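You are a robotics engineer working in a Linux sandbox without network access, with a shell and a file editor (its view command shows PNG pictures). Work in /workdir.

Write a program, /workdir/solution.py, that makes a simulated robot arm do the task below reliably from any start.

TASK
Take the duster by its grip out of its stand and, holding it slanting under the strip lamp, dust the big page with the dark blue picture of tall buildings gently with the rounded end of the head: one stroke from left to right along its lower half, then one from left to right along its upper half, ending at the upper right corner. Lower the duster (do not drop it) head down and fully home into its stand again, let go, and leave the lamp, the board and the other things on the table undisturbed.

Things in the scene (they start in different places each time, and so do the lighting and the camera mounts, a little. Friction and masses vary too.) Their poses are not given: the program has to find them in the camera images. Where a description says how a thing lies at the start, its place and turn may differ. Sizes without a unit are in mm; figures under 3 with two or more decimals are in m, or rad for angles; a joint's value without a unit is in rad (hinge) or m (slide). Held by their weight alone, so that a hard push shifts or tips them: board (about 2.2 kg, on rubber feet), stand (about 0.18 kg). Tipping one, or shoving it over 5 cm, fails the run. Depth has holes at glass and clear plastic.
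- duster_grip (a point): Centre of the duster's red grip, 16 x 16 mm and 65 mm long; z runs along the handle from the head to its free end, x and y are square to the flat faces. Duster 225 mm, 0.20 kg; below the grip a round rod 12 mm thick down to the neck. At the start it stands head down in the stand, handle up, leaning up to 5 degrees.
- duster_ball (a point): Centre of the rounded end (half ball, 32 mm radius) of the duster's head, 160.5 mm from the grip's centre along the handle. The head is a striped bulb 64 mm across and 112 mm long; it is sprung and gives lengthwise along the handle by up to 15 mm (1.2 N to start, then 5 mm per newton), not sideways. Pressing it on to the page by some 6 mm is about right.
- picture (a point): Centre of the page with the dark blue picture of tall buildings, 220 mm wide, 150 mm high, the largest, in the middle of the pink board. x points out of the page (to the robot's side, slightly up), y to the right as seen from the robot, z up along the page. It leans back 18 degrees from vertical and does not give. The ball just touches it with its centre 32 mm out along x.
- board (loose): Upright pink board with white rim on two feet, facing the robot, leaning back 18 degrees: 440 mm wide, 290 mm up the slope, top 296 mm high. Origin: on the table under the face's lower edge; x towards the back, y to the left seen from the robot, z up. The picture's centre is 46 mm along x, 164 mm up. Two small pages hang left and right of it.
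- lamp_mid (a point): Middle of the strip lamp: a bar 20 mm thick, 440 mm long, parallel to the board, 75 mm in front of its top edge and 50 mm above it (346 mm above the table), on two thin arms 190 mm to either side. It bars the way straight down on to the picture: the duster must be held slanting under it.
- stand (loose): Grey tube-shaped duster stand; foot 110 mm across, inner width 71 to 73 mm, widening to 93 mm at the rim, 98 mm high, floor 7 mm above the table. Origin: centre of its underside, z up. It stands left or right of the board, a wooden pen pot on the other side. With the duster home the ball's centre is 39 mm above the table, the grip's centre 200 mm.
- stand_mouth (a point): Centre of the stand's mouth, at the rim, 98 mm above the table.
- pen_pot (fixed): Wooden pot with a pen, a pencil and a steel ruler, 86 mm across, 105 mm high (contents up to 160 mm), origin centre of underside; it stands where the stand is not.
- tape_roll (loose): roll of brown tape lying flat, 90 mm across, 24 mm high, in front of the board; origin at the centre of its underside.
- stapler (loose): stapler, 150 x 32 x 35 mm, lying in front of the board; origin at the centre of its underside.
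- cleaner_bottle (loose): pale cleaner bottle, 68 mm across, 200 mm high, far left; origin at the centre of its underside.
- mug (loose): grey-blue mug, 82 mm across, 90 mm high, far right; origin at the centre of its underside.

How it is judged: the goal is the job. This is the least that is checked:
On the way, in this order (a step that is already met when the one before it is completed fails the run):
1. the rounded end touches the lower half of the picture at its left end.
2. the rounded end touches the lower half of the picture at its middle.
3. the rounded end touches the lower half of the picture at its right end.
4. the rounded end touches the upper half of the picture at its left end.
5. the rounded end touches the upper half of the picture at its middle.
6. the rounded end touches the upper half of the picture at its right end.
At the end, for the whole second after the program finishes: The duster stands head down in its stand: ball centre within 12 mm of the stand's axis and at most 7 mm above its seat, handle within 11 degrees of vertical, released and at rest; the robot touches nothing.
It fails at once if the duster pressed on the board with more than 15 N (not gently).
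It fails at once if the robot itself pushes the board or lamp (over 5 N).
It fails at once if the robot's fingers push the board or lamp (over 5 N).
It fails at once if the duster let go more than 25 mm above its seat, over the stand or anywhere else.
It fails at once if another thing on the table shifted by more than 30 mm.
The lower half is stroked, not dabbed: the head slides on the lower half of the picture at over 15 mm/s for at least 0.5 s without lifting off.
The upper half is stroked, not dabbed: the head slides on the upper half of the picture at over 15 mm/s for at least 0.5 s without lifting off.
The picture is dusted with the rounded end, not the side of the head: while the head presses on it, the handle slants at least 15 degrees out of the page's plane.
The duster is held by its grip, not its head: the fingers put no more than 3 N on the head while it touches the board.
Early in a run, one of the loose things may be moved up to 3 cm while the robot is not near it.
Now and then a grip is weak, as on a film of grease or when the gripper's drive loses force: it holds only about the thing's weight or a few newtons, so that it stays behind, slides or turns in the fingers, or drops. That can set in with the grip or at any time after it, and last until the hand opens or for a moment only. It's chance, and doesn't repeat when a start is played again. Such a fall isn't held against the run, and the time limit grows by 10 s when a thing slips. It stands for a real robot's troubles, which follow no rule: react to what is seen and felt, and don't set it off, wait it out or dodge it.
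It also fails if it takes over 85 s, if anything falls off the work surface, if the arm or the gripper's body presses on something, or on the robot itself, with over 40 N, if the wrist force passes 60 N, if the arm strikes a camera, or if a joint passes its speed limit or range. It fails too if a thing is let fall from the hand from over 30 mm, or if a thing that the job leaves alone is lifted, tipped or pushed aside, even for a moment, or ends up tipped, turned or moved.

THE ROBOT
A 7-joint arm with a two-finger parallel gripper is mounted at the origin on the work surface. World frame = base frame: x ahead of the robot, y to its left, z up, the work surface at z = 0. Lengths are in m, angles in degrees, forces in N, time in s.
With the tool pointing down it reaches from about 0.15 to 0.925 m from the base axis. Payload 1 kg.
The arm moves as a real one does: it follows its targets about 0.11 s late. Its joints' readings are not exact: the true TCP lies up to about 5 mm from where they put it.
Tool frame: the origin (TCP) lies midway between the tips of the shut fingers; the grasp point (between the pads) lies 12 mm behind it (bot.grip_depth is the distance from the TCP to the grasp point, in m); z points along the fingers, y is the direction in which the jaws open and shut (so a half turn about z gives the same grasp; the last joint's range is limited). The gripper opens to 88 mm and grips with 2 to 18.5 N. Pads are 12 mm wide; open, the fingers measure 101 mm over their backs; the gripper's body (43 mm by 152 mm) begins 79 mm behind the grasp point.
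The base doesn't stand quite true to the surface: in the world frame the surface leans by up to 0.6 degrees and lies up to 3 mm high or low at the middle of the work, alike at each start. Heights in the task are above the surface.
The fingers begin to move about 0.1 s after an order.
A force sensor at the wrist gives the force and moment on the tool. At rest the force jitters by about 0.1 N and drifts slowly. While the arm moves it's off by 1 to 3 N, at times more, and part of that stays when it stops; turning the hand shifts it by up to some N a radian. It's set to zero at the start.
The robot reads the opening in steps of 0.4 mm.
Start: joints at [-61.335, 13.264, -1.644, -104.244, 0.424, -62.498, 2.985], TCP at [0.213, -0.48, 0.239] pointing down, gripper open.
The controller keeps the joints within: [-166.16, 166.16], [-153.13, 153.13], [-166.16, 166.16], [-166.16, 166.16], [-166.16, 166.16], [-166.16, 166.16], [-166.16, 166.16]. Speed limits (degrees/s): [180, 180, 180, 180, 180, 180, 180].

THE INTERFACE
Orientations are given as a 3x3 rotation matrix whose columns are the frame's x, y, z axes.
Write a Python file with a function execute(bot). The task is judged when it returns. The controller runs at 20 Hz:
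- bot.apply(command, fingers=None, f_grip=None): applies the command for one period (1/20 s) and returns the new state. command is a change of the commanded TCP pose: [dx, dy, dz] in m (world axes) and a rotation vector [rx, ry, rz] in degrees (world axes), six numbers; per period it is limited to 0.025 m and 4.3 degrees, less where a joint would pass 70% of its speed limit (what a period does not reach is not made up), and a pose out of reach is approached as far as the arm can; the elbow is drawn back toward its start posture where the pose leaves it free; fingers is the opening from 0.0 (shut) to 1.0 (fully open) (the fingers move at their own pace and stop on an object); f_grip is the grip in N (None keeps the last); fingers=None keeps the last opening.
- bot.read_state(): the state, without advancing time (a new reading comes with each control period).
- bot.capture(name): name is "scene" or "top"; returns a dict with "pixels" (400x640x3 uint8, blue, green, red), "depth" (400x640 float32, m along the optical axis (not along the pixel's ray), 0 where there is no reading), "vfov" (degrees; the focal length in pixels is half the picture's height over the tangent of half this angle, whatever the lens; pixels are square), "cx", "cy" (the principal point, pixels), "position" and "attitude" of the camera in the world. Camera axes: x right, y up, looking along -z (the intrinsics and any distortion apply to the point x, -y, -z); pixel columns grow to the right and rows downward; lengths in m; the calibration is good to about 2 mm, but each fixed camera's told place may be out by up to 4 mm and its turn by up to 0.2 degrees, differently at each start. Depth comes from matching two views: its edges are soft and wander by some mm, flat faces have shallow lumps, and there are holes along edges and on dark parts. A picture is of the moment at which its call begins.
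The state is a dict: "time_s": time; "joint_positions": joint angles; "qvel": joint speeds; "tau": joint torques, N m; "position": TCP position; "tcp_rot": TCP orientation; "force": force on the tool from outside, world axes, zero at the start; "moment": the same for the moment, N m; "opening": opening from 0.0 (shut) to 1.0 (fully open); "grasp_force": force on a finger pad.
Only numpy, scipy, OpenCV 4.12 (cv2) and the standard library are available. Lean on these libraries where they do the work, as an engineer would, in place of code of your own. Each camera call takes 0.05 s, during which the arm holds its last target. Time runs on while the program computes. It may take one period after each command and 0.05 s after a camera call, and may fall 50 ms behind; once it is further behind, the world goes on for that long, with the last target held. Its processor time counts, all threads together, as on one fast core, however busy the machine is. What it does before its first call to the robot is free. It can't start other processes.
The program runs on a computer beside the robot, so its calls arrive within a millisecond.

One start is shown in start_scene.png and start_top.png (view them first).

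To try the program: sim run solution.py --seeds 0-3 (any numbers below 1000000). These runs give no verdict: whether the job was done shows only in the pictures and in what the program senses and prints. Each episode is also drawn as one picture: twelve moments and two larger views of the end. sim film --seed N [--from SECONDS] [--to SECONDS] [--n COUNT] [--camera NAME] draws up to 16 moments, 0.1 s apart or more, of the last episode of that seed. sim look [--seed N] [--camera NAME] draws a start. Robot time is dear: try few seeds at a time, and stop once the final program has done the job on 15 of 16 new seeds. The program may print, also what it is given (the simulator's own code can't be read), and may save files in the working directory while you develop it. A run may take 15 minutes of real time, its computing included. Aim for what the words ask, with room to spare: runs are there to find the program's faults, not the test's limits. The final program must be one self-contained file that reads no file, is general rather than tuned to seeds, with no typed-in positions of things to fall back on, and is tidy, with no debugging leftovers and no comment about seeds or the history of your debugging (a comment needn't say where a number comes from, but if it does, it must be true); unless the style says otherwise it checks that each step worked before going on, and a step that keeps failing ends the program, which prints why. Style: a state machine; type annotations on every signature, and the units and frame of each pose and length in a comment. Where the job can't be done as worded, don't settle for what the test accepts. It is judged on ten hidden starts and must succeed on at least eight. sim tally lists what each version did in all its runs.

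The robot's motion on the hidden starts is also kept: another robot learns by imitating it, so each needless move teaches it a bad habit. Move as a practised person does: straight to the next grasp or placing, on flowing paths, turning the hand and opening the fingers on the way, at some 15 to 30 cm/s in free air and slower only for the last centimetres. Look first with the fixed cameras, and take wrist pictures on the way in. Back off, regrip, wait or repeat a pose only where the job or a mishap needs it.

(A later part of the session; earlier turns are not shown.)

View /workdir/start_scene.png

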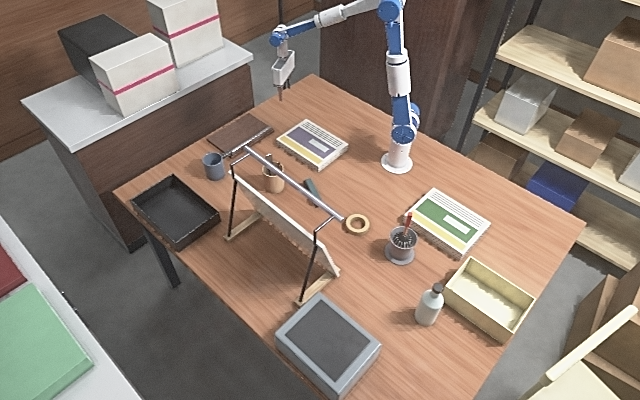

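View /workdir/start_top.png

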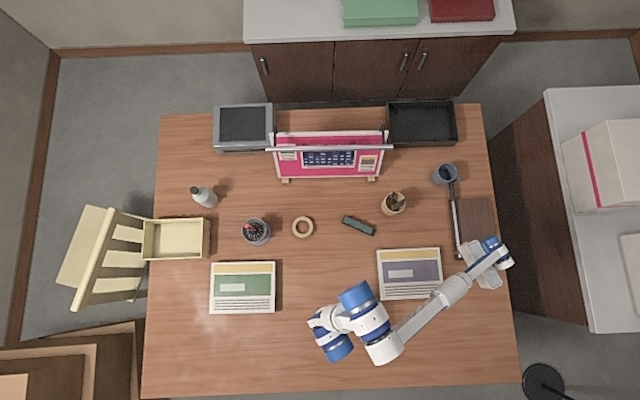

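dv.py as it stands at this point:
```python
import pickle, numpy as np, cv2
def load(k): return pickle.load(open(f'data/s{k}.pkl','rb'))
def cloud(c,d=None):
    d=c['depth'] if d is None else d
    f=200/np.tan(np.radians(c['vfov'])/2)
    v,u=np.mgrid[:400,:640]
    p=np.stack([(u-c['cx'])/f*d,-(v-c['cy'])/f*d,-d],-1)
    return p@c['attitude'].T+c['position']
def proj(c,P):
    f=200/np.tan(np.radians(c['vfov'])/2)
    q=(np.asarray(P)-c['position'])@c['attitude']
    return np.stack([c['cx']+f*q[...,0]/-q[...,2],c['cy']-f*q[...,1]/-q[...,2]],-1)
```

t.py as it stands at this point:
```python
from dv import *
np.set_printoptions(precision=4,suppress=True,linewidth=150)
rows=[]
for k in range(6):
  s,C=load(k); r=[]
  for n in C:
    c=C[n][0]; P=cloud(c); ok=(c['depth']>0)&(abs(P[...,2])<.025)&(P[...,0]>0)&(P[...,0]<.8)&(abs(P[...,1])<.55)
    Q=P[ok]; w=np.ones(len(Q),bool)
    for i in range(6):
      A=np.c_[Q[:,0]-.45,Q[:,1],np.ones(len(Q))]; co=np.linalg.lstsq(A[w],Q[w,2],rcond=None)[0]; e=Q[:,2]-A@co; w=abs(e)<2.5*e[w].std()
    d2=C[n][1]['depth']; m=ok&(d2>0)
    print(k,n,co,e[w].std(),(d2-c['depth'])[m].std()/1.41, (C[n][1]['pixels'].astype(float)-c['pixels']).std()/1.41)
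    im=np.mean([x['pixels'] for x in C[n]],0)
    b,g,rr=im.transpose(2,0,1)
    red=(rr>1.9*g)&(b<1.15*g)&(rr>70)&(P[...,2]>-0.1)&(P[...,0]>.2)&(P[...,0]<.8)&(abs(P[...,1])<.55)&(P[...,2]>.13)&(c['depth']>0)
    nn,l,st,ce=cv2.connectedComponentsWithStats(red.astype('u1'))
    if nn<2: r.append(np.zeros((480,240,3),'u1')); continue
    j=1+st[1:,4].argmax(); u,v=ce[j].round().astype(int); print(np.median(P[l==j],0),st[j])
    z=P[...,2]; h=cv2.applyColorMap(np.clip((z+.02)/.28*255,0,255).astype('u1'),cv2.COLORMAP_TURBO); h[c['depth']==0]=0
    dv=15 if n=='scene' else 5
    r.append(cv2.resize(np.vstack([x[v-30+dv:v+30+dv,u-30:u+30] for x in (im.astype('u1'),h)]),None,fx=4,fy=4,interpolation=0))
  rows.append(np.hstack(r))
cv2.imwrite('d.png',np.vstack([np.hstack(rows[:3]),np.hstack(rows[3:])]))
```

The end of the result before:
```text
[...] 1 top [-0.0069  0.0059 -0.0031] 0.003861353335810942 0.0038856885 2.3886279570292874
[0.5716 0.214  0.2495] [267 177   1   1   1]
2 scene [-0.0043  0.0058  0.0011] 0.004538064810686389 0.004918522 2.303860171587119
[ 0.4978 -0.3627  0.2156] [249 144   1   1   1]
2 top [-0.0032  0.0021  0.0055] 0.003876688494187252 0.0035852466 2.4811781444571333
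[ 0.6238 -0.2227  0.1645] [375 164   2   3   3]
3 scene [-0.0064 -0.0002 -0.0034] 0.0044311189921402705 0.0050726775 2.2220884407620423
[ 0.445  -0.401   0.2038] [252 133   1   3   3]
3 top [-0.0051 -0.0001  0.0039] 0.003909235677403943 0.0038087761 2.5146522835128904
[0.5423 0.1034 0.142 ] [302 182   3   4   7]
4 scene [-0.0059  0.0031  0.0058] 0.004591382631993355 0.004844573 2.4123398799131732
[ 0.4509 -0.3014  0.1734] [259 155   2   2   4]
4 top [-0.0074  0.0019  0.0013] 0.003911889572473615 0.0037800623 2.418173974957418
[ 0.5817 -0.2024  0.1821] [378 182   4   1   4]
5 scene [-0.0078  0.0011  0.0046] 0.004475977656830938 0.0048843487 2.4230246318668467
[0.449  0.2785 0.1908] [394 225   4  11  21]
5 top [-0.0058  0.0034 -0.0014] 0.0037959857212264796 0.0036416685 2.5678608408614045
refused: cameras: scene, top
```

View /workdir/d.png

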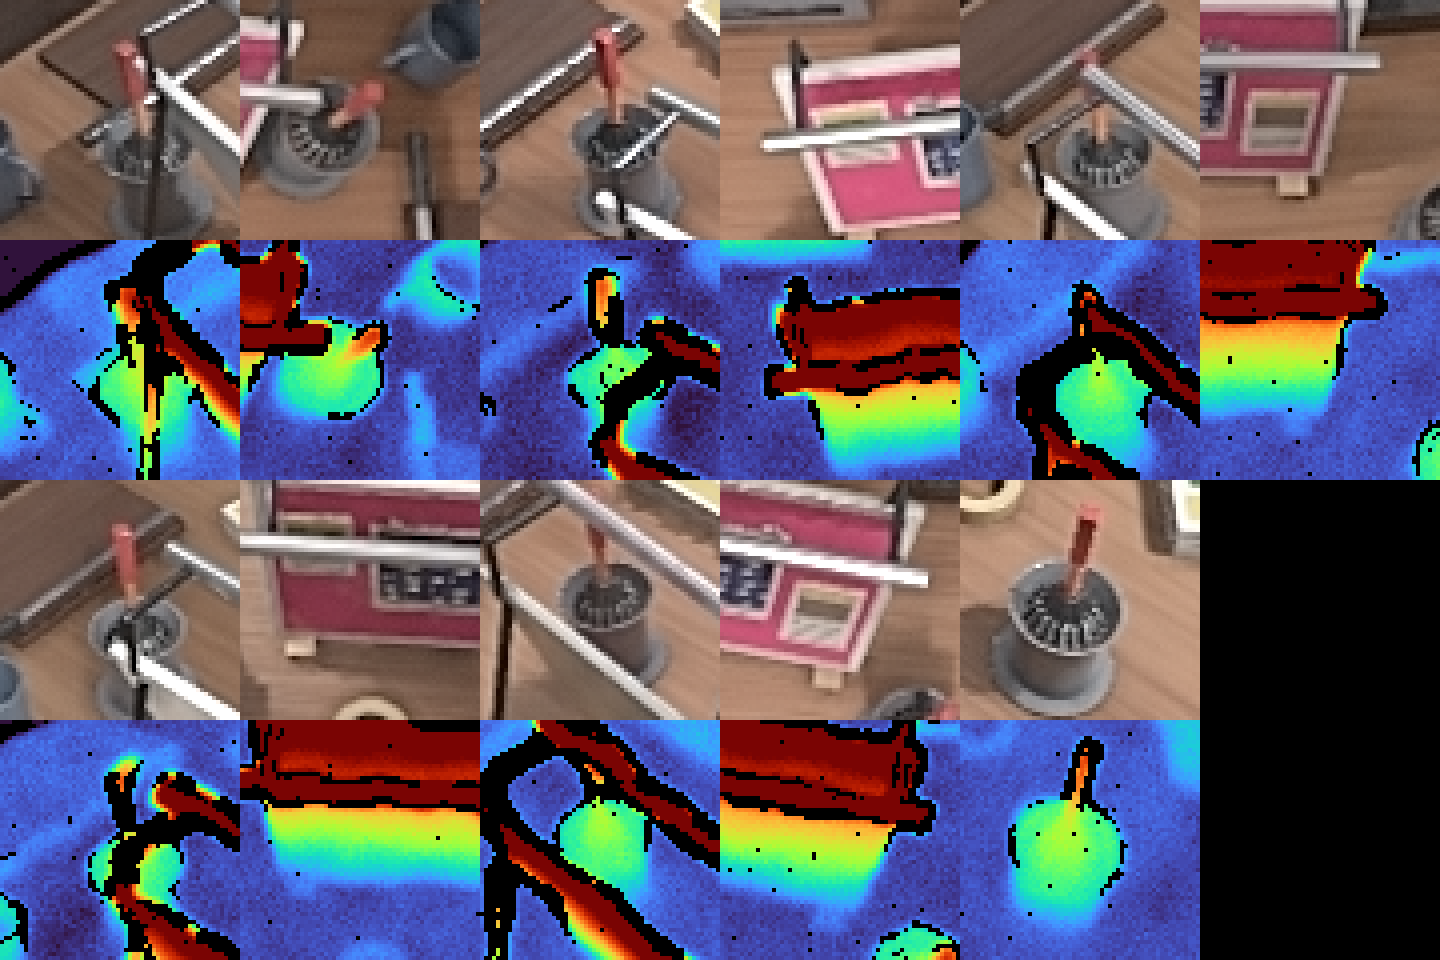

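```bash
cd /workdir; cat > t.py <<'E'
from dv import *
G={0:(.55,-.44),1:(.43,-.38),2:(.5,-.365),3:(.445,-.4),4:(.45,-.30),5:(.449,.278)}
rows=[]
for k in range(6):
  s,C=load(k); r=[]
  for n in C:
    c=C[n][0]
    im=np.mean([x['pixels'] for x in C[n]],0).astype('u1')
    u,v=proj(c,[*G[k],.2]).round().astype(int)
    p=im[v-13:v+13,u-13:u+13]; y=cv2.cvtColor(p,cv2.COLOR_BGR2YCrCb)
    r+= [p, cv2.cvtColor(np.clip((y[...,1].astype(int)-120)*3,0,255).astype('u1'),cv2.COLOR_GRAY2BGR)]
    if n=='top': print(p[13,8:18].tolist())
  rows.append(cv2.resize(np.vstack(r),None,fx=10,fy=10,interpolation=0))
cv2.imwrite('d.png',np.hstack(rows))
E
python3 t.py
```

View /workdir/d.png

View /workdir/pics/look_2.png

```text
[[85, 90, 141], [83, 87, 150], [78, 82, 151], [74, 77, 149], [80, 83, 152], [81, 85, 149], [83, 89, 146], [68, 76, 128], [55, 65, 112], [51, 64, 106]]
[[77, 79, 148], [75, 77, 150], [89, 91, 164], [102, 105, 175], [100, 104, 169], [95, 101, 158], [79, 89, 137], [69, 82, 122], [73, 87, 123], [73, 89, 122]]
[[85, 90, 139], [81, 86, 145], [72, 76, 141], [68, 72, 138], [68, 71, 134], [68, 71, 128], [76, 81, 131], [91, 100, 143], [96, 109, 147], [92, 108, 144]]
[[46, 51, 94], [47, 50, 92], [54, 55, 97], [60, 61, 100], [67, 67, 105], [75, 76, 113], [100, 103, 138], [109, 116, 150], [94, 106, 138], [97, 112, 144]]
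[[38, 41, 60], [78, 81, 110], [113, 116, 157], [106, 108, 162], [82, 84, 150], [112, 113, 187], [130, 132, 208], [120, 122, 194], [113, 117, 179], [95, 102, 153]]
[[127, 129, 183], [126, 128, 189], [97, 99, 162], [70, 72, 132], [59, 61, 114], [64, 67, 111], [57, 60, 95], [46, 49, 75], [53, 55, 73], [47, 49, 60]]
```

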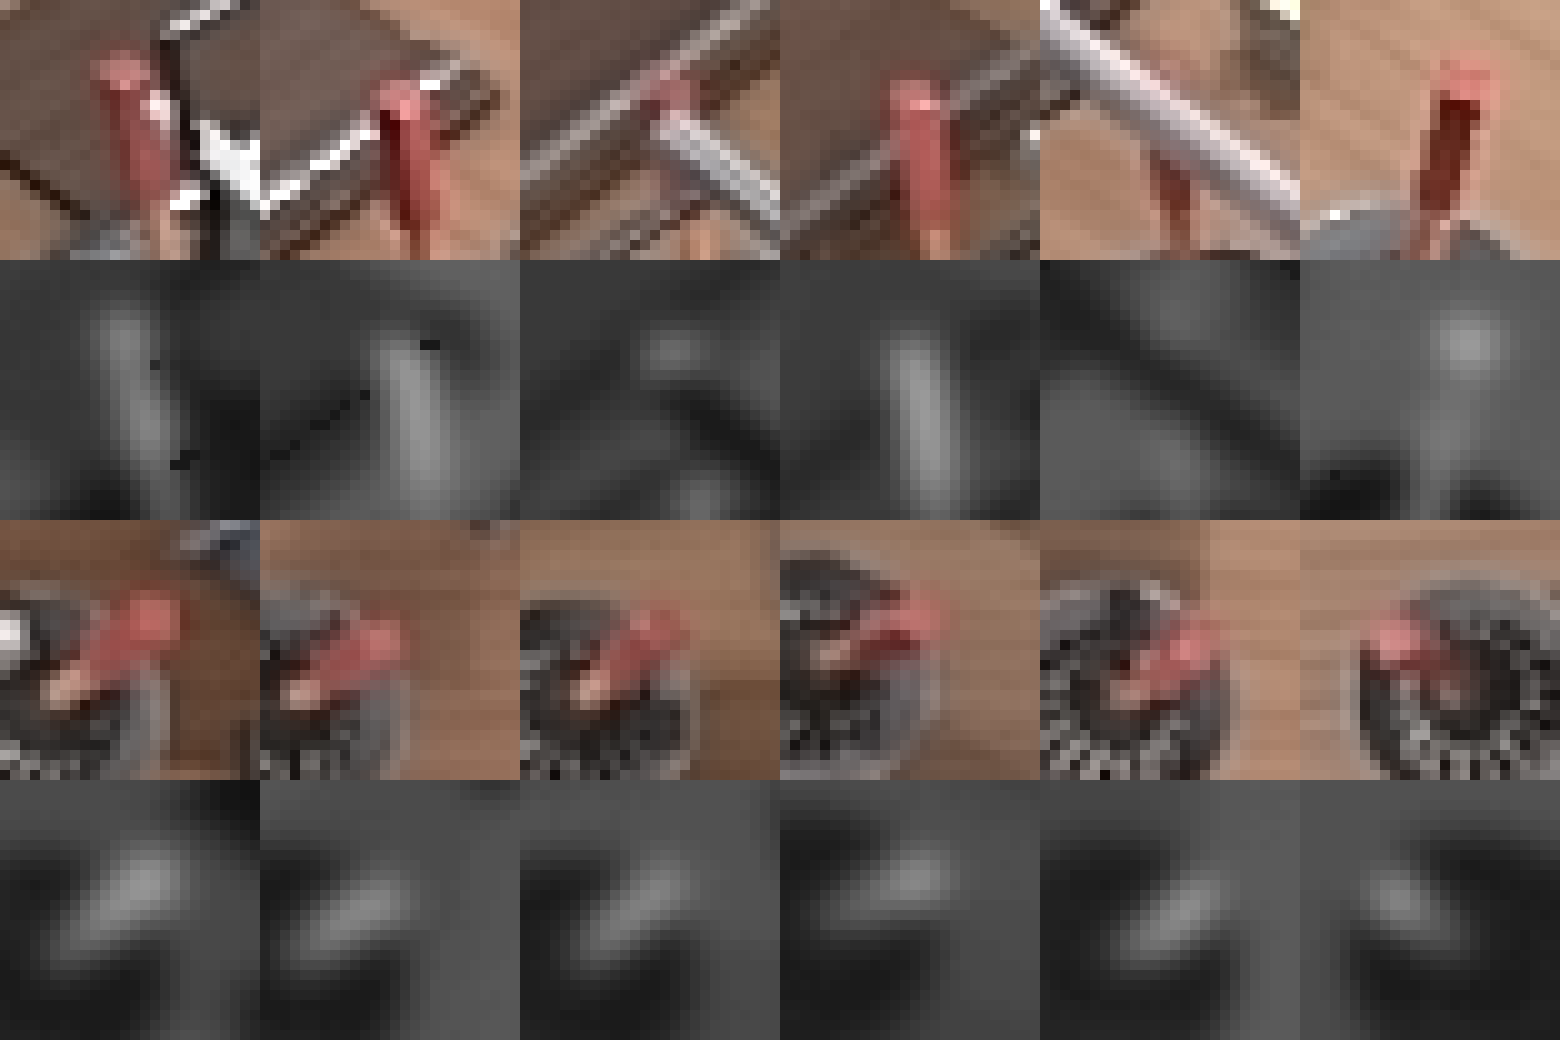

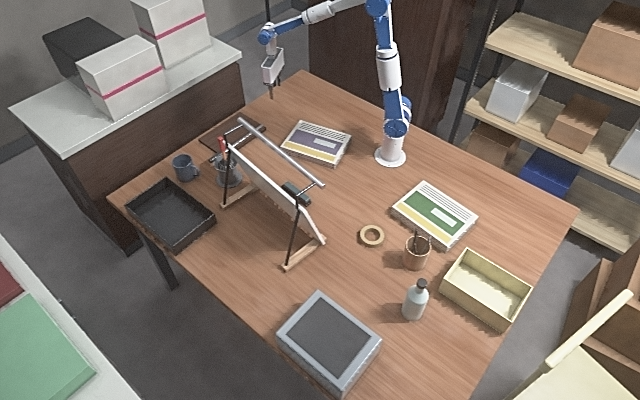

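```bash
cd /workdir; cat > t.py <<'E'
from dv import *
from scipy.optimize import least_squares
np.set_printoptions(precision=4,suppress=True,linewidth=150)
G={0:(.55,-.44),1:(.43,-.38),2:(.5,-.365),3:(.445,-.4),4:(.45,-.30),5:(.449,.278)}
rows=[];R2=[]
L=np.radians(18)
for k in range(6):
  s,C=load(k); c=C['top'][0]; P=cloud(c)
  im=np.mean([x['pixels'] for x in C['top']],0).astype('f4')
  b,g,r=im.transpose(2,0,1)
  m=(r>1.5*g)&(b>g*1.15)&(c['depth']>0)&(P[...,2]>.02)&(P[...,2]<.3)&(P[...,0]>.3)&(P[...,0]<1)&(abs(P[...,1])<.6)
  Q=P[m]
  f=lambda p:(Q[:,0]*np.cos(p[0])+Q[:,1]*np.sin(p[0])-(Q[:,2]-.164)*np.tan(L)-p[1])
  p=least_squares(f,[0,.6],loss='cauchy',f_scale=.003).x
  ex=np.array([np.cos(p[0]),np.sin(p[0]),0]); ey=np.array([-ex[1],ex[0],0]); ok=abs(f(p))<.008
  yy=np.percentile(Q[ok]@ey,[1,99]); cen=ex*p[1]+ey*yy.mean()+[0,0,.164]; up=ex*np.sin(L)+[0,0,np.cos(L)]
  print(k,m.sum(),np.degrees(p[0]),cen,np.diff(yy), 'stand rel',(np.array([*G[k],0])-cen)@np.c_[ex,ey])
  v,u=np.mgrid[170:-170:-1,-250:250]*.001
  uv=proj(c,cen-ey*u[...,None]+up*v[...,None]).astype('f4')
  rows.append(cv2.remap(im,uv[...,0],uv[...,1],cv2.INTER_CUBIC))
  v,u=np.mgrid[100:-100:-.8,100:-100:-.8]*.001
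  o=[]
  for n in ('top','scene'):
    c=C[n][0];im=np.mean([x['pixels'] for x in C[n]],0).astype('f4')
    uv=proj(c,np.stack([G[k][0]+v,G[k][1]+u,0*u+.098],-1)).astype('f4')
    o.append(cv2.remap(im,uv[...,0],uv[...,1],cv2.INTER_CUBIC))
  R2.append(np.vstack(o)*1.3)
cv2.imwrite('d.png',np.vstack([np.hstack(rows[:3]),np.hstack(rows[3:]),np.hstack(R2)]))
E
python3 t.py
```

View /workdir/d.png

```text
0 1663 -6.827825279287308 [ 0.576  -0.1347  0.164 ] [0.4017] stand rel [ 0.0105 -0.3062]
1 1500 4.77094707084066 [0.556  0.0514 0.164 ] [0.3912] stand rel [-0.1615 -0.4194]
2 1576 -5.635724726206051 [ 0.646  -0.0193  0.164 ] [0.392] stand rel [-0.1114 -0.3583]
3 1353 1.1706662136816253 [ 0.5504 -0.0125  0.164 ] [0.3908] stand rel [-0.1133 -0.3853]
4 1574 -6.1733243222724195 [ 0.5962 -0.0323  0.164 ] [0.3937] stand rel [-0.1165 -0.2819]
5 1721 0.35093045197726025 [ 0.6439 -0.0233  0.164 ] [0.3979] stand rel [-0.1931  0.3025]
[ WARN:0@0.727] global loadsave.cpp:1063 imwrite_ Unsupported depth image for selected encoder is fallbacked to CV_8U.
```

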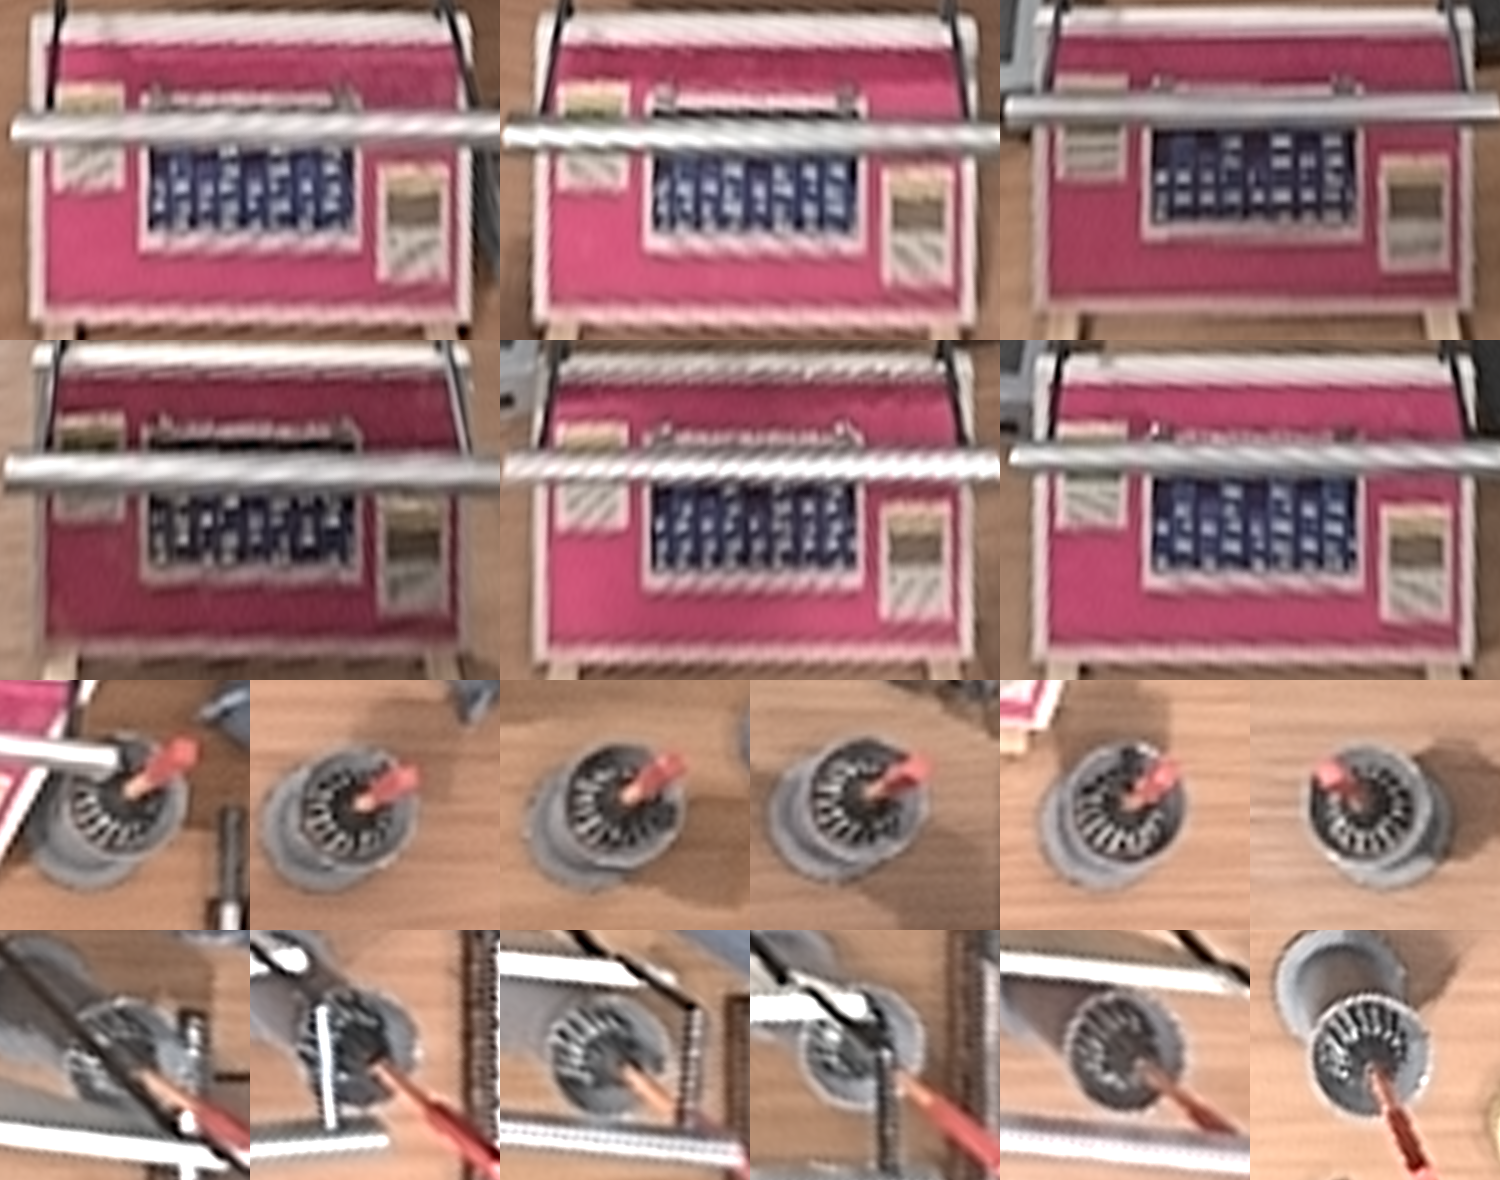

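```bash
cd /workdir; cat > per.py <<'E'
from __future__ import annotations

from dataclasses import dataclass
from typing import Any, Callable

import cv2
import numpy as np
from scipy.optimize import least_squares

cv2.setNumThreads(1)
Array = np.ndarray
UP = np.array([0.0, 0.0, 1.0])

GRIP_LENGTH = 0.065
GRIP_TO_BALL = 0.1605
BALL_RADIUS = 0.032
SEAT_HEIGHT = 0.039
RIM_HEIGHT, RIM_RADIUS, FOOT_RADIUS = 0.098, 0.049, 0.055
PAGE_HEIGHT, PAGE_LEAN = 0.164, np.radians(18.0)
PAGE_HALF = (0.110, 0.075)
PINK_HALF_WIDTH, PINK_BOTTOM, PINK_TOP = 0.208, -0.131, 0.127


def unit(v: Array) -> Array:
    return v / np.linalg.norm(v, axis=-1, keepdims=True)


class View:
    def __init__(self, shot: dict[str, Any]) -> None:
        self.bgr = shot["pixels"].astype(np.float32)
        self.depth = shot["depth"]
        self.origin, self.axes = shot["position"], shot["attitude"]
        self.centre = np.array([shot["cx"], shot["cy"]])
        self.focal = self.depth.shape[0] / 2 / np.tan(np.radians(shot["vfov"]) / 2)

    def project(self, points: Array) -> Array:
        local = (points - self.origin) @ self.axes
        return self.centre + self.focal * local[..., :2] / local[..., 2:] * [-1.0, 1.0]

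    def rays(self, pixels: Array) -> Array:
        flat = (pixels - self.centre) / self.focal * [1.0, -1.0]
        return np.concatenate([flat, -np.ones_like(flat[..., :1])], -1) @ self.axes.T

    def at_height(self, pixels: Array, height: float) -> Array:
        rays = self.rays(pixels)
        return self.origin + rays * (height - self.origin[2]) / rays[..., 2:]

    def cloud(self, mask: Array) -> Array:
        rows, cols = np.nonzero(mask & (self.depth > 0))
        return self.origin + self.rays(np.c_[cols, rows]) * self.depth[rows, cols, None]

    def sample(self, image: Array, points: Array) -> Array:
        pixels = self.project(points).astype(np.float32)
        return cv2.remap(image, pixels, None, cv2.INTER_LINEAR, borderMode=cv2.BORDER_REPLICATE)

    def hue_maps(self) -> tuple[Array, Array]:
        chroma = cv2.cvtColor(self.bgr, cv2.COLOR_BGR2YCrCb)[..., 1:] - 0.5
        x, y = np.mgrid[0.1:0.7:20j, -0.5:0.5:30j]
        wood = np.median(self.sample(chroma, np.stack([x, y, 0 * x], -1)), (0, 1))
        wood = wood / (wood @ wood)
        return chroma @ wood, chroma @ np.array([-wood[1], wood[0]])


def climb(score: Callable[[Array], Array], start: Array, step: Array, reach: int, rounds: int) -> tuple[Array, float]:
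    best = np.asarray(start, float)
    for _ in range(rounds):
        ticks = [np.arange(-reach, reach + 1)] * len(best)
        trials = best + np.stack(np.meshgrid(*ticks), -1).reshape(-1, len(best)) * step
        values = score(trials)
        best, step, reach = trials[values.argmax()], step / 2, 1
    return best, float(values.max())


@dataclass
class Page:
    centre: Array
    yaw: float

    @property
    def axes(self) -> Array:
        back = np.array([np.cos(self.yaw), np.sin(self.yaw), 0.0])
        out = -back * np.cos(PAGE_LEAN) + UP * np.sin(PAGE_LEAN)
        right = np.cross(back, UP)
        return np.c_[out, right, np.cross(out, right)]


def page_edges() -> tuple[Array, Array]:
    w, h = PAGE_HALF
    lines = [((-w, -h), (w, -h), (0, 1), 16), ((-w, -h), (-w, 0), (1, 0), 8), ((w, -h), (w, 0), (-1, 0), 8),
             ((-0.19, PINK_BOTTOM), (0.19, PINK_BOTTOM), (0, -1), 24), ((-0.17, PINK_TOP), (0.17, PINK_TOP), (0, 1), 24),
             ((-PINK_HALF_WIDTH, -0.12), (-PINK_HALF_WIDTH, -0.02), (-1, 0), 8),
             ((PINK_HALF_WIDTH, -0.12), (PINK_HALF_WIDTH, 0.02), (1, 0), 8)]
    spots = np.vstack([np.linspace(a, b, n) for a, b, _, n in lines])
    across = np.vstack([np.tile(d, (n, 1)) for _, _, d, n in lines]) * [0.004, 0.007]
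    return np.insert(spots + across, 0, 0.0, 1), np.insert(spots - across, 0, 0.0, 1)


def find_page(view: View) -> Page | None:
    blue, green, red = cv2.split(view.bgr)
    pink = view.cloud((red > 1.5 * green) & (blue > 1.12 * green))
    pink = pink[(pink[:, 2] > 0.02) & (pink[:, 2] < 0.31) & (np.hypot(pink[:, 0], pink[:, 1]) < 0.95)]
    if len(pink) < 300:
        return None
    flat = pink[:, :2]

    def off_plane(p: Array) -> Array:
        return flat @ [np.cos(p[0]), np.sin(p[0])] - (pink[:, 2] - PAGE_HEIGHT) * np.tan(PAGE_LEAN) - p[1]

    plane = least_squares(off_plane, [0.0, np.median(flat[:, 0])], loss="cauchy", f_scale=0.005, x_scale=0.01, max_nfev=15).x
    back = np.array([np.cos(plane[0]), np.sin(plane[0])])
    left = np.array([-back[1], back[0]])
    middle = np.percentile(flat[abs(off_plane(plane)) < 0.01] @ left, [1, 99]).mean()
    shade = np.log(green + 10.0)
    upright = Page(np.zeros(3), 0.0).axes
    white, dark = (edge @ upright.T + PAGE_HEIGHT * UP for edge in page_edges())

    def contrast(poses: Array) -> Array:
        x, y, cos, sin = poses[:, :1], poses[:, 1:2], np.cos(poses[:, 2:]), np.sin(poses[:, 2:])
        a, b = (view.sample(shade, np.stack([x + cos * p[:, 0] - sin * p[:, 1], y + sin * p[:, 0] + cos * p[:, 1],
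                                             0 * x + p[:, 2]], -1)) for p in (white, dark))
        return np.clip(a - b, -0.2, 1.0).mean(1)

    pose, score = climb(contrast, np.r_[back * plane[1] + left * middle, plane[0]], np.array([0.003, 0.003, 0.01]), 3, 5)
    print('page', pose, score, pose - np.r_[back * plane[1] + left * middle, plane[0]])
    return Page(np.r_[pose[:2], PAGE_HEIGHT], pose[2]) if score > 0.2 else None


def fit_stand(view: View, wood: Array, guess: Array, reach: int) -> tuple[Array, float]:
    angles = np.linspace(0, 2 * np.pi, 48, endpoint=False)
    ring = np.c_[np.cos(angles), np.sin(angles), 0 * angles]
    away = ring[:, :2] @ unit(guess[:2] - view.origin[:2])
    radial = np.vstack([ring[away > -0.1], ring[away < -0.1]])
    outline = np.vstack([ring[away > -0.1] * RIM_RADIUS + RIM_HEIGHT * UP, ring[away < -0.1] * FOOT_RADIUS + 0.004 * UP])

    def contrast(places: Array) -> Array:
        points = np.insert(places, 2, 0.0, 1)[:, None] + outline
        outer, inner = (view.sample(wood, points + side * radial) for side in (0.005, -0.005))
        return np.clip(outer - inner, -0.1, 0.7).mean(1)

    place, score = climb(contrast, guess[:2], np.full(2, 0.004), reach, 5)
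    return np.r_[place, 0.0], score


def fit_grip(view: View, red: Array, stand: Array, guess: Array) -> tuple[Array, float]:
    ball = stand + SEAT_HEIGHT * UP
    col, row = view.project(guess).round().astype(int)
    pixels = np.mgrid[col - 11:col + 12, row - 11:row + 12].reshape(2, -1).T
    seen = red[pixels[:, 1], pixels[:, 0]]
    along = GRIP_TO_BALL + np.linspace(-0.5, 0.5, 7) * GRIP_LENGTH

    def axis(p: Array) -> Array:
        return unit(np.r_[p[:2], 1.0])

    def misfit(p: Array) -> Array:
        spots = view.project(ball + along[:, None] * axis(p))
        blobs = np.exp(-((pixels[:, None] - spots) ** 2).sum(-1) / (2 * 2.1 ** 2))
        return p[2] * blobs.mean(1) + p[3] * blobs[:, -1] - seen

    lean = (guess - ball)[:2] / (guess - ball)[2]
    fit = least_squares(misfit, np.r_[lean, 0.7, 0.3], loss="cauchy", f_scale=0.15, x_scale=[0.02, 0.02, 0.3, 0.3], max_nfev=12)
    print('grip',fit.x, fit.fun.std(), seen.max())
    return ball + GRIP_TO_BALL * axis(fit.x), float(fit.x[2] + fit.x[3])


def find_duster(view: View, page: Page) -> tuple[Array, Array] | None:
    wood, red = view.hue_maps()
    smooth = cv2.GaussianBlur(red, (0, 0), 1.5)
    rows, cols = np.nonzero((smooth == cv2.dilate(smooth, np.ones((9, 9)))) & (smooth > 0.25))
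    pixels = np.c_[cols, rows]
    spots = view.at_height(pixels, SEAT_HEIGHT + GRIP_TO_BALL + 0.015)
    aside = abs((spots - page.centre) @ page.axes[:, 1]) > 0.2
    spots = spots[aside & (spots[:, 0] > 0.1) & (np.hypot(spots[:, 0], spots[:, 1]) < 0.85)]
    fits = [(*fit_stand(view, wood, spot, 6), spot) for spot in spots]
    print([(f[0].round(3).tolist(), round(f[1],2)) for f in fits])
    if not fits:
        return None
    stand, score, spot = max(fits, key=lambda fit: fit[1])
    grip, redness = fit_grip(view, red, stand, spot)
    return stand, grip
E
cat > t.py <<'E'
from dv import *
from per import *
import time
np.set_printoptions(precision=4,suppress=True,linewidth=150)
prof=[];prof2=[];out=[]
for k in range(6):
  s,C=load(k)
  for j in range(2):
    t=time.process_time(); v=View(C['top'][j]); pg=find_page(v); t1=time.process_time(); st,g=find_duster(v,pg); print(k,st,g,t1-t,time.process_time()-t1)
  vs=View(C['scene'][0]); print('  scene',fit_stand(vs,vs.hue_maps()[0],st,3))
  z,y=np.mgrid[-160:160,-150:150:3]*.001
  prof.append(v.sample(v.bgr[...,1].copy(),pg.centre+np.stack([0*y,y,z],-1)@pg.axes.T)[:,20:80].mean(1))
  y,z=np.mgrid[-240:240,-70:-30:3]*.001
  prof2.append(v.sample(v.bgr[...,1].copy(),pg.centre+np.stack([0*y,y,z],-1)@pg.axes.T).mean(1))
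  col=[]
  for vv,src in((v,v.bgr),(v,np.dstack([v.hue_maps()[1]*200+30]*3)),(vs,vs.bgr)):
    u0,v0=vv.project(st+.11*UP).round().astype(int)-30
    im=cv2.resize(src[v0:v0+60,u0:u0+60].clip(0,255).astype('u1'),None,fx=4,fy=4,interpolation=cv2.INTER_CUBIC)
    a=np.linspace(0,6.28,24); r=np.c_[np.cos(a),np.sin(a),0*a]; ax=unit(g-st-.039*UP)
    for p in np.vstack([st+r*.049+.098*UP,st+r*.055+.004*UP,g+ax*.0325,g-ax*.0325,g-ax*.07]):
      cv2.circle(im,tuple(((vv.project(p)-[u0,v0]+.5)*4).astype(int).tolist()),1,(0,255,0),-1)
    col.append(im)
  out.append(np.vstack(col))
cv2.imwrite('d.png',np.hstack(out))
from scipy.signal import find_peaks
for p,o in((prof,160),(prof2,240)):
  d=np.gradient(np.mean(p,0)); i=find_peaks(abs(d),height=2,distance=4)[0]; print(list(zip((i-o).tolist(),d[i].round(1).tolist())))
E
python3 t.py
```

View /workdir/d.png

```text
page [ 0.5743 -0.1348 -0.1202] 0.6521109938621521 [-0.0017  0.     -0.0006]
[([0.556, -0.438, 0.0], 0.32), ([0.266, -0.596, 0.0], 0.17), ([0.26, -0.667, 0.0], 0.16)]
grip [ 0.0058 -0.009   0.8595  0.1616] 0.025948118508043343 0.4777181
0 [ 0.5561 -0.4375  0.    ] [ 0.5571 -0.439   0.1995] 0.016372155 0.014392541999999953
page [ 0.5744 -0.1347 -0.1198] 0.6475628018379211 [-0.0017 -0.0002 -0.0019]
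[([0.556, -0.438, 0.0], 0.32), ([0.267, -0.597, 0.0], 0.17), ([0.262, -0.667, 0.0], 0.16)]
grip [ 0.0059 -0.009   0.8723  0.1618] 0.02684321686468335 0.48182073
0 [ 0.5561 -0.4375  0.    ] [ 0.5571 -0.439   0.1995] 0.009969944999999925 0.012659530000000085
  scene (array([ 0.5476, -0.44  ,  0.    ]), 0.19367091357707977)
page [0.5534 0.0459 0.077 ] 0.6890560984611511 [-0.0026 -0.0052 -0.005 ]
[([0.428, -0.363, 0.0], 0.35), ([0.266, -0.588, 0.0], 0.19), ([0.256, -0.653, 0.0], 0.16)]
grip [ 0.0076 -0.0027  0.6889  0.1399] 0.02424741754380981 0.45405334
1 [ 0.4276 -0.3635  0.    ] [ 0.4288 -0.3639  0.1995] 0.010455005999999933 0.011528768000000023
page [0.5532 0.0463 0.0773] 0.6898835301399231 [-0.0032 -0.0036 -0.005 ]
[([0.428, -0.363, 0.0], 0.35), ([0.266, -0.588, 0.0], 0.19), ([0.256, -0.653, 0.0], 0.16)]
grip [ 0.0051 -0.0049  0.6892  0.1405] 0.024880922031765375 0.4443581
1 [ 0.4278 -0.363   0.    ] [ 0.4287 -0.3637  0.1995] 0.011159897000000196 0.012374738999999968
  scene (array([ 0.4361, -0.365 ,  0.    ]), 0.3810907304286957)
page [ 0.6491 -0.0222 -0.1036] 0.6550366282463074 [ 0.0034 -0.0009 -0.005 ]
[([0.5, -0.361, 0.0], 0.35), ([0.27, -0.606, 0.0], 0.2), ([0.127, -0.356, 0.0], 0.14)]
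grip [0.0072 0.0086 0.7113 0.1532] 0.02715556866741298 0.4701803
2 [ 0.5005 -0.3609  0.    ] [ 0.5016 -0.3595  0.1995] 0.008670404000000076 0.012661869999999853
page [ 0.6492 -0.0224 -0.1036] 0.6577888131141663 [ 0.0032 -0.0022 -0.0069]
[([0.5, -0.361, 0.0], 0.35), ([0.271, -0.606, 0.0], 0.2)]
grip [0.007  0.0088 0.7073 0.1539] 0.02674950374645816 0.47102678
2 [ 0.5005 -0.3609  0.    ] [ 0.5016 -0.3595  0.1995] 0.008198931999999992 0.010427376999999849
  scene (array([ 0.5025, -0.3469,  0.    ]), 0.20005328953266144)
page [ 0.5526 -0.0134  0.0202] 0.6329579949378967 [ 0.0023 -0.0007  0.    ]
[([0.449, -0.39, 0.0], 0.39), ([0.263, -0.607, 0.0], 0.29), ([0.255, -0.673, 0.0], 0.22), ([0.169, -0.27, 0.0], 0.19), ([0.244, -0.58, 0.0], 0.15), ([0.166, -0.287, 0.0], 0.24), ([0.166, -0.286, 0.0], 0.24), ([0.145, -0.382, 0.0], 0.2)]
grip [ 0.0099 -0.0054  0.7701  0.2609] 0.04109442677392176 0.5842092
3 [ 0.4492 -0.3899  0.    ] [ 0.4507 -0.3908  0.1995] 0.008109411999999816 0.01830238800000017
page [ 0.5524 -0.0141  0.0202] 0.6340894103050232 [ 0.0021 -0.0013  0.0006]
[([0.449, -0.39, 0.0], 0.39), ([0.262, -0.606, 0.0], 0.29), ([0.256, -0.677, 0.0], 0.22), ([0.169, -0.27, 0.0], 0.18), ([0.244, -0.58, 0.0], 0.15), ([0.166, -0.288, 0.0], 0.24), ([0.147, -0.375, 0.0], 0.21), ([0.147, -0.372, 0.0], 0.2)]
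grip [ 0.0099 -0.0059  0.7858  0.2428] 0.040123383522035934 0.563124
3 [ 0.4492 -0.3899  0.    ] [ 0.4507 -0.3908  0.1995] 0.008448243999999994 0.01635589500000001
  scene (array([ 0.4522, -0.3879,  0.    ]), 0.2823372781276703)
page [ 0.5948 -0.0353 -0.1046] 0.6099812388420105 [-0.0013 -0.0036  0.0038]
[([0.451, -0.301, 0.0], 0.38), ([0.265, -0.595, 0.0], 0.21), ([0.256, -0.661, 0.0], 0.21), ([0.157, -0.26, 0.0], 0.15), ([0.157, -0.277, 0.0], 0.21), ([0.153, -0.409, 0.0], 0.16), ([0.156, -0.348, 0.0], 0.16)]
grip [-0.0041  0.0022  0.6767  0.1694] 0.03340643688515213 0.49730054
4 [ 0.4506 -0.3014  0.    ] [ 0.4499 -0.301   0.1995] 0.008192182000000159 0.0158531249999998
page [ 0.5945 -0.0352 -0.1059] 0.6102348566055298 [-0.0008 -0.0019 -0.0038]
[([0.451, -0.301, 0.0], 0.38), ([0.266, -0.595, 0.0], 0.21), ([0.256, -0.661, 0.0], 0.21), ([0.156, -0.257, 0.0], 0.14), ([0.155, -0.362, 0.0], 0.16), ([0.154, -0.405, 0.0], 0.16)]
grip [-0.0049  0.0017  0.6824  0.1728] 0.03389376044611925 0.51073265
4 [ 0.4506 -0.3014  0.    ] [ 0.4498 -0.3011  0.1995] 0.007847712000000007 0.01465712099999994
  scene (array([ 0.4541, -0.3001,  0.    ]), 0.37671026587486267)
page [ 0.6422 -0.0267  0.0015] 0.6960957646369934 [-0.0017 -0.0026 -0.0044]
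[([0.449, 0.286, 0.0], 0.36), ([0.261, -0.603, 0.0], 0.2), ([0.258, -0.674, 0.0], 0.18)]
grip [0.0114 0.0038 0.6409 0.2334] 0.023709673849197043 0.55554795
5 [0.4493 0.2861 0.    ] [0.4511 0.2868 0.1995] 0.007505332000000031 0.01151163799999999
page [ 0.6425 -0.0268  0.0006] 0.6923502087593079 [-0.0017 -0.003  -0.0031]
[([0.449, 0.287, 0.0], 0.36), ([0.261, -0.603, 0.0], 0.2), ([0.258, -0.674, 0.0], 0.19)]
grip [0.0117 0.0008 0.6322 0.236 ] 0.023317909326980326 0.555356
5 [0.4493 0.2866 0.    ] [0.4512 0.2868 0.1995] 0.006748171000000136 0.011881727000000009
  scene (array([0.4465, 0.2826, 0.    ]), 0.5845008492469788)
[(-150, 7.800000190734863), (-132, -6.800000190734863), (-79, 6.300000190734863), (-62, -4.699999809265137), (-53, -5.800000190734863), (-38, 5.400000095367432), (-27, -3.5), (-19, 4.599999904632568), (-8, -3.299999952316284), (-1, 2.700000047683716), (10, -2.299999952316284), (20, 3.5), (35, 6.800000190734863), (58, -7.099999904632568), (67, 5.5), (81, -7.599999904632568), (129, 11.600000381469727), (141, 6.599999904632568)]
[(-220, 9.199999809265137), (-206, -16.100000381469727), (-112, 14.100000381469727), (-103, -15.699999809265137), (-96, 7.0), (-87, -6.599999904632568), (-79, 4.300000190734863), (-62, -5.699999809265137), (-53, 4.900000095367432), (-39, -4.699999809265137), (-30, 4.599999904632568), (-14, -5.800000190734863), (-3, 4.599999904632568), (10, -4.300000190734863), (18, 4.300000190734863), (39, -5.699999809265137), (47, 5.400000095367432), (63, -5.300000190734863), (69, 4.199999809265137), (89, -4.300000190734863), (95, 3.299999952316284), (103, 6.800000190734863), (111, -14.100000381469727), (125, 13.899999618530273), (135, -8.5), (188, 7.300000190734863), (198, -15.100000381469727), (206, 13.899999618530273), (220, -15.199999809265137), (226, 2.0999999046325684)]
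```

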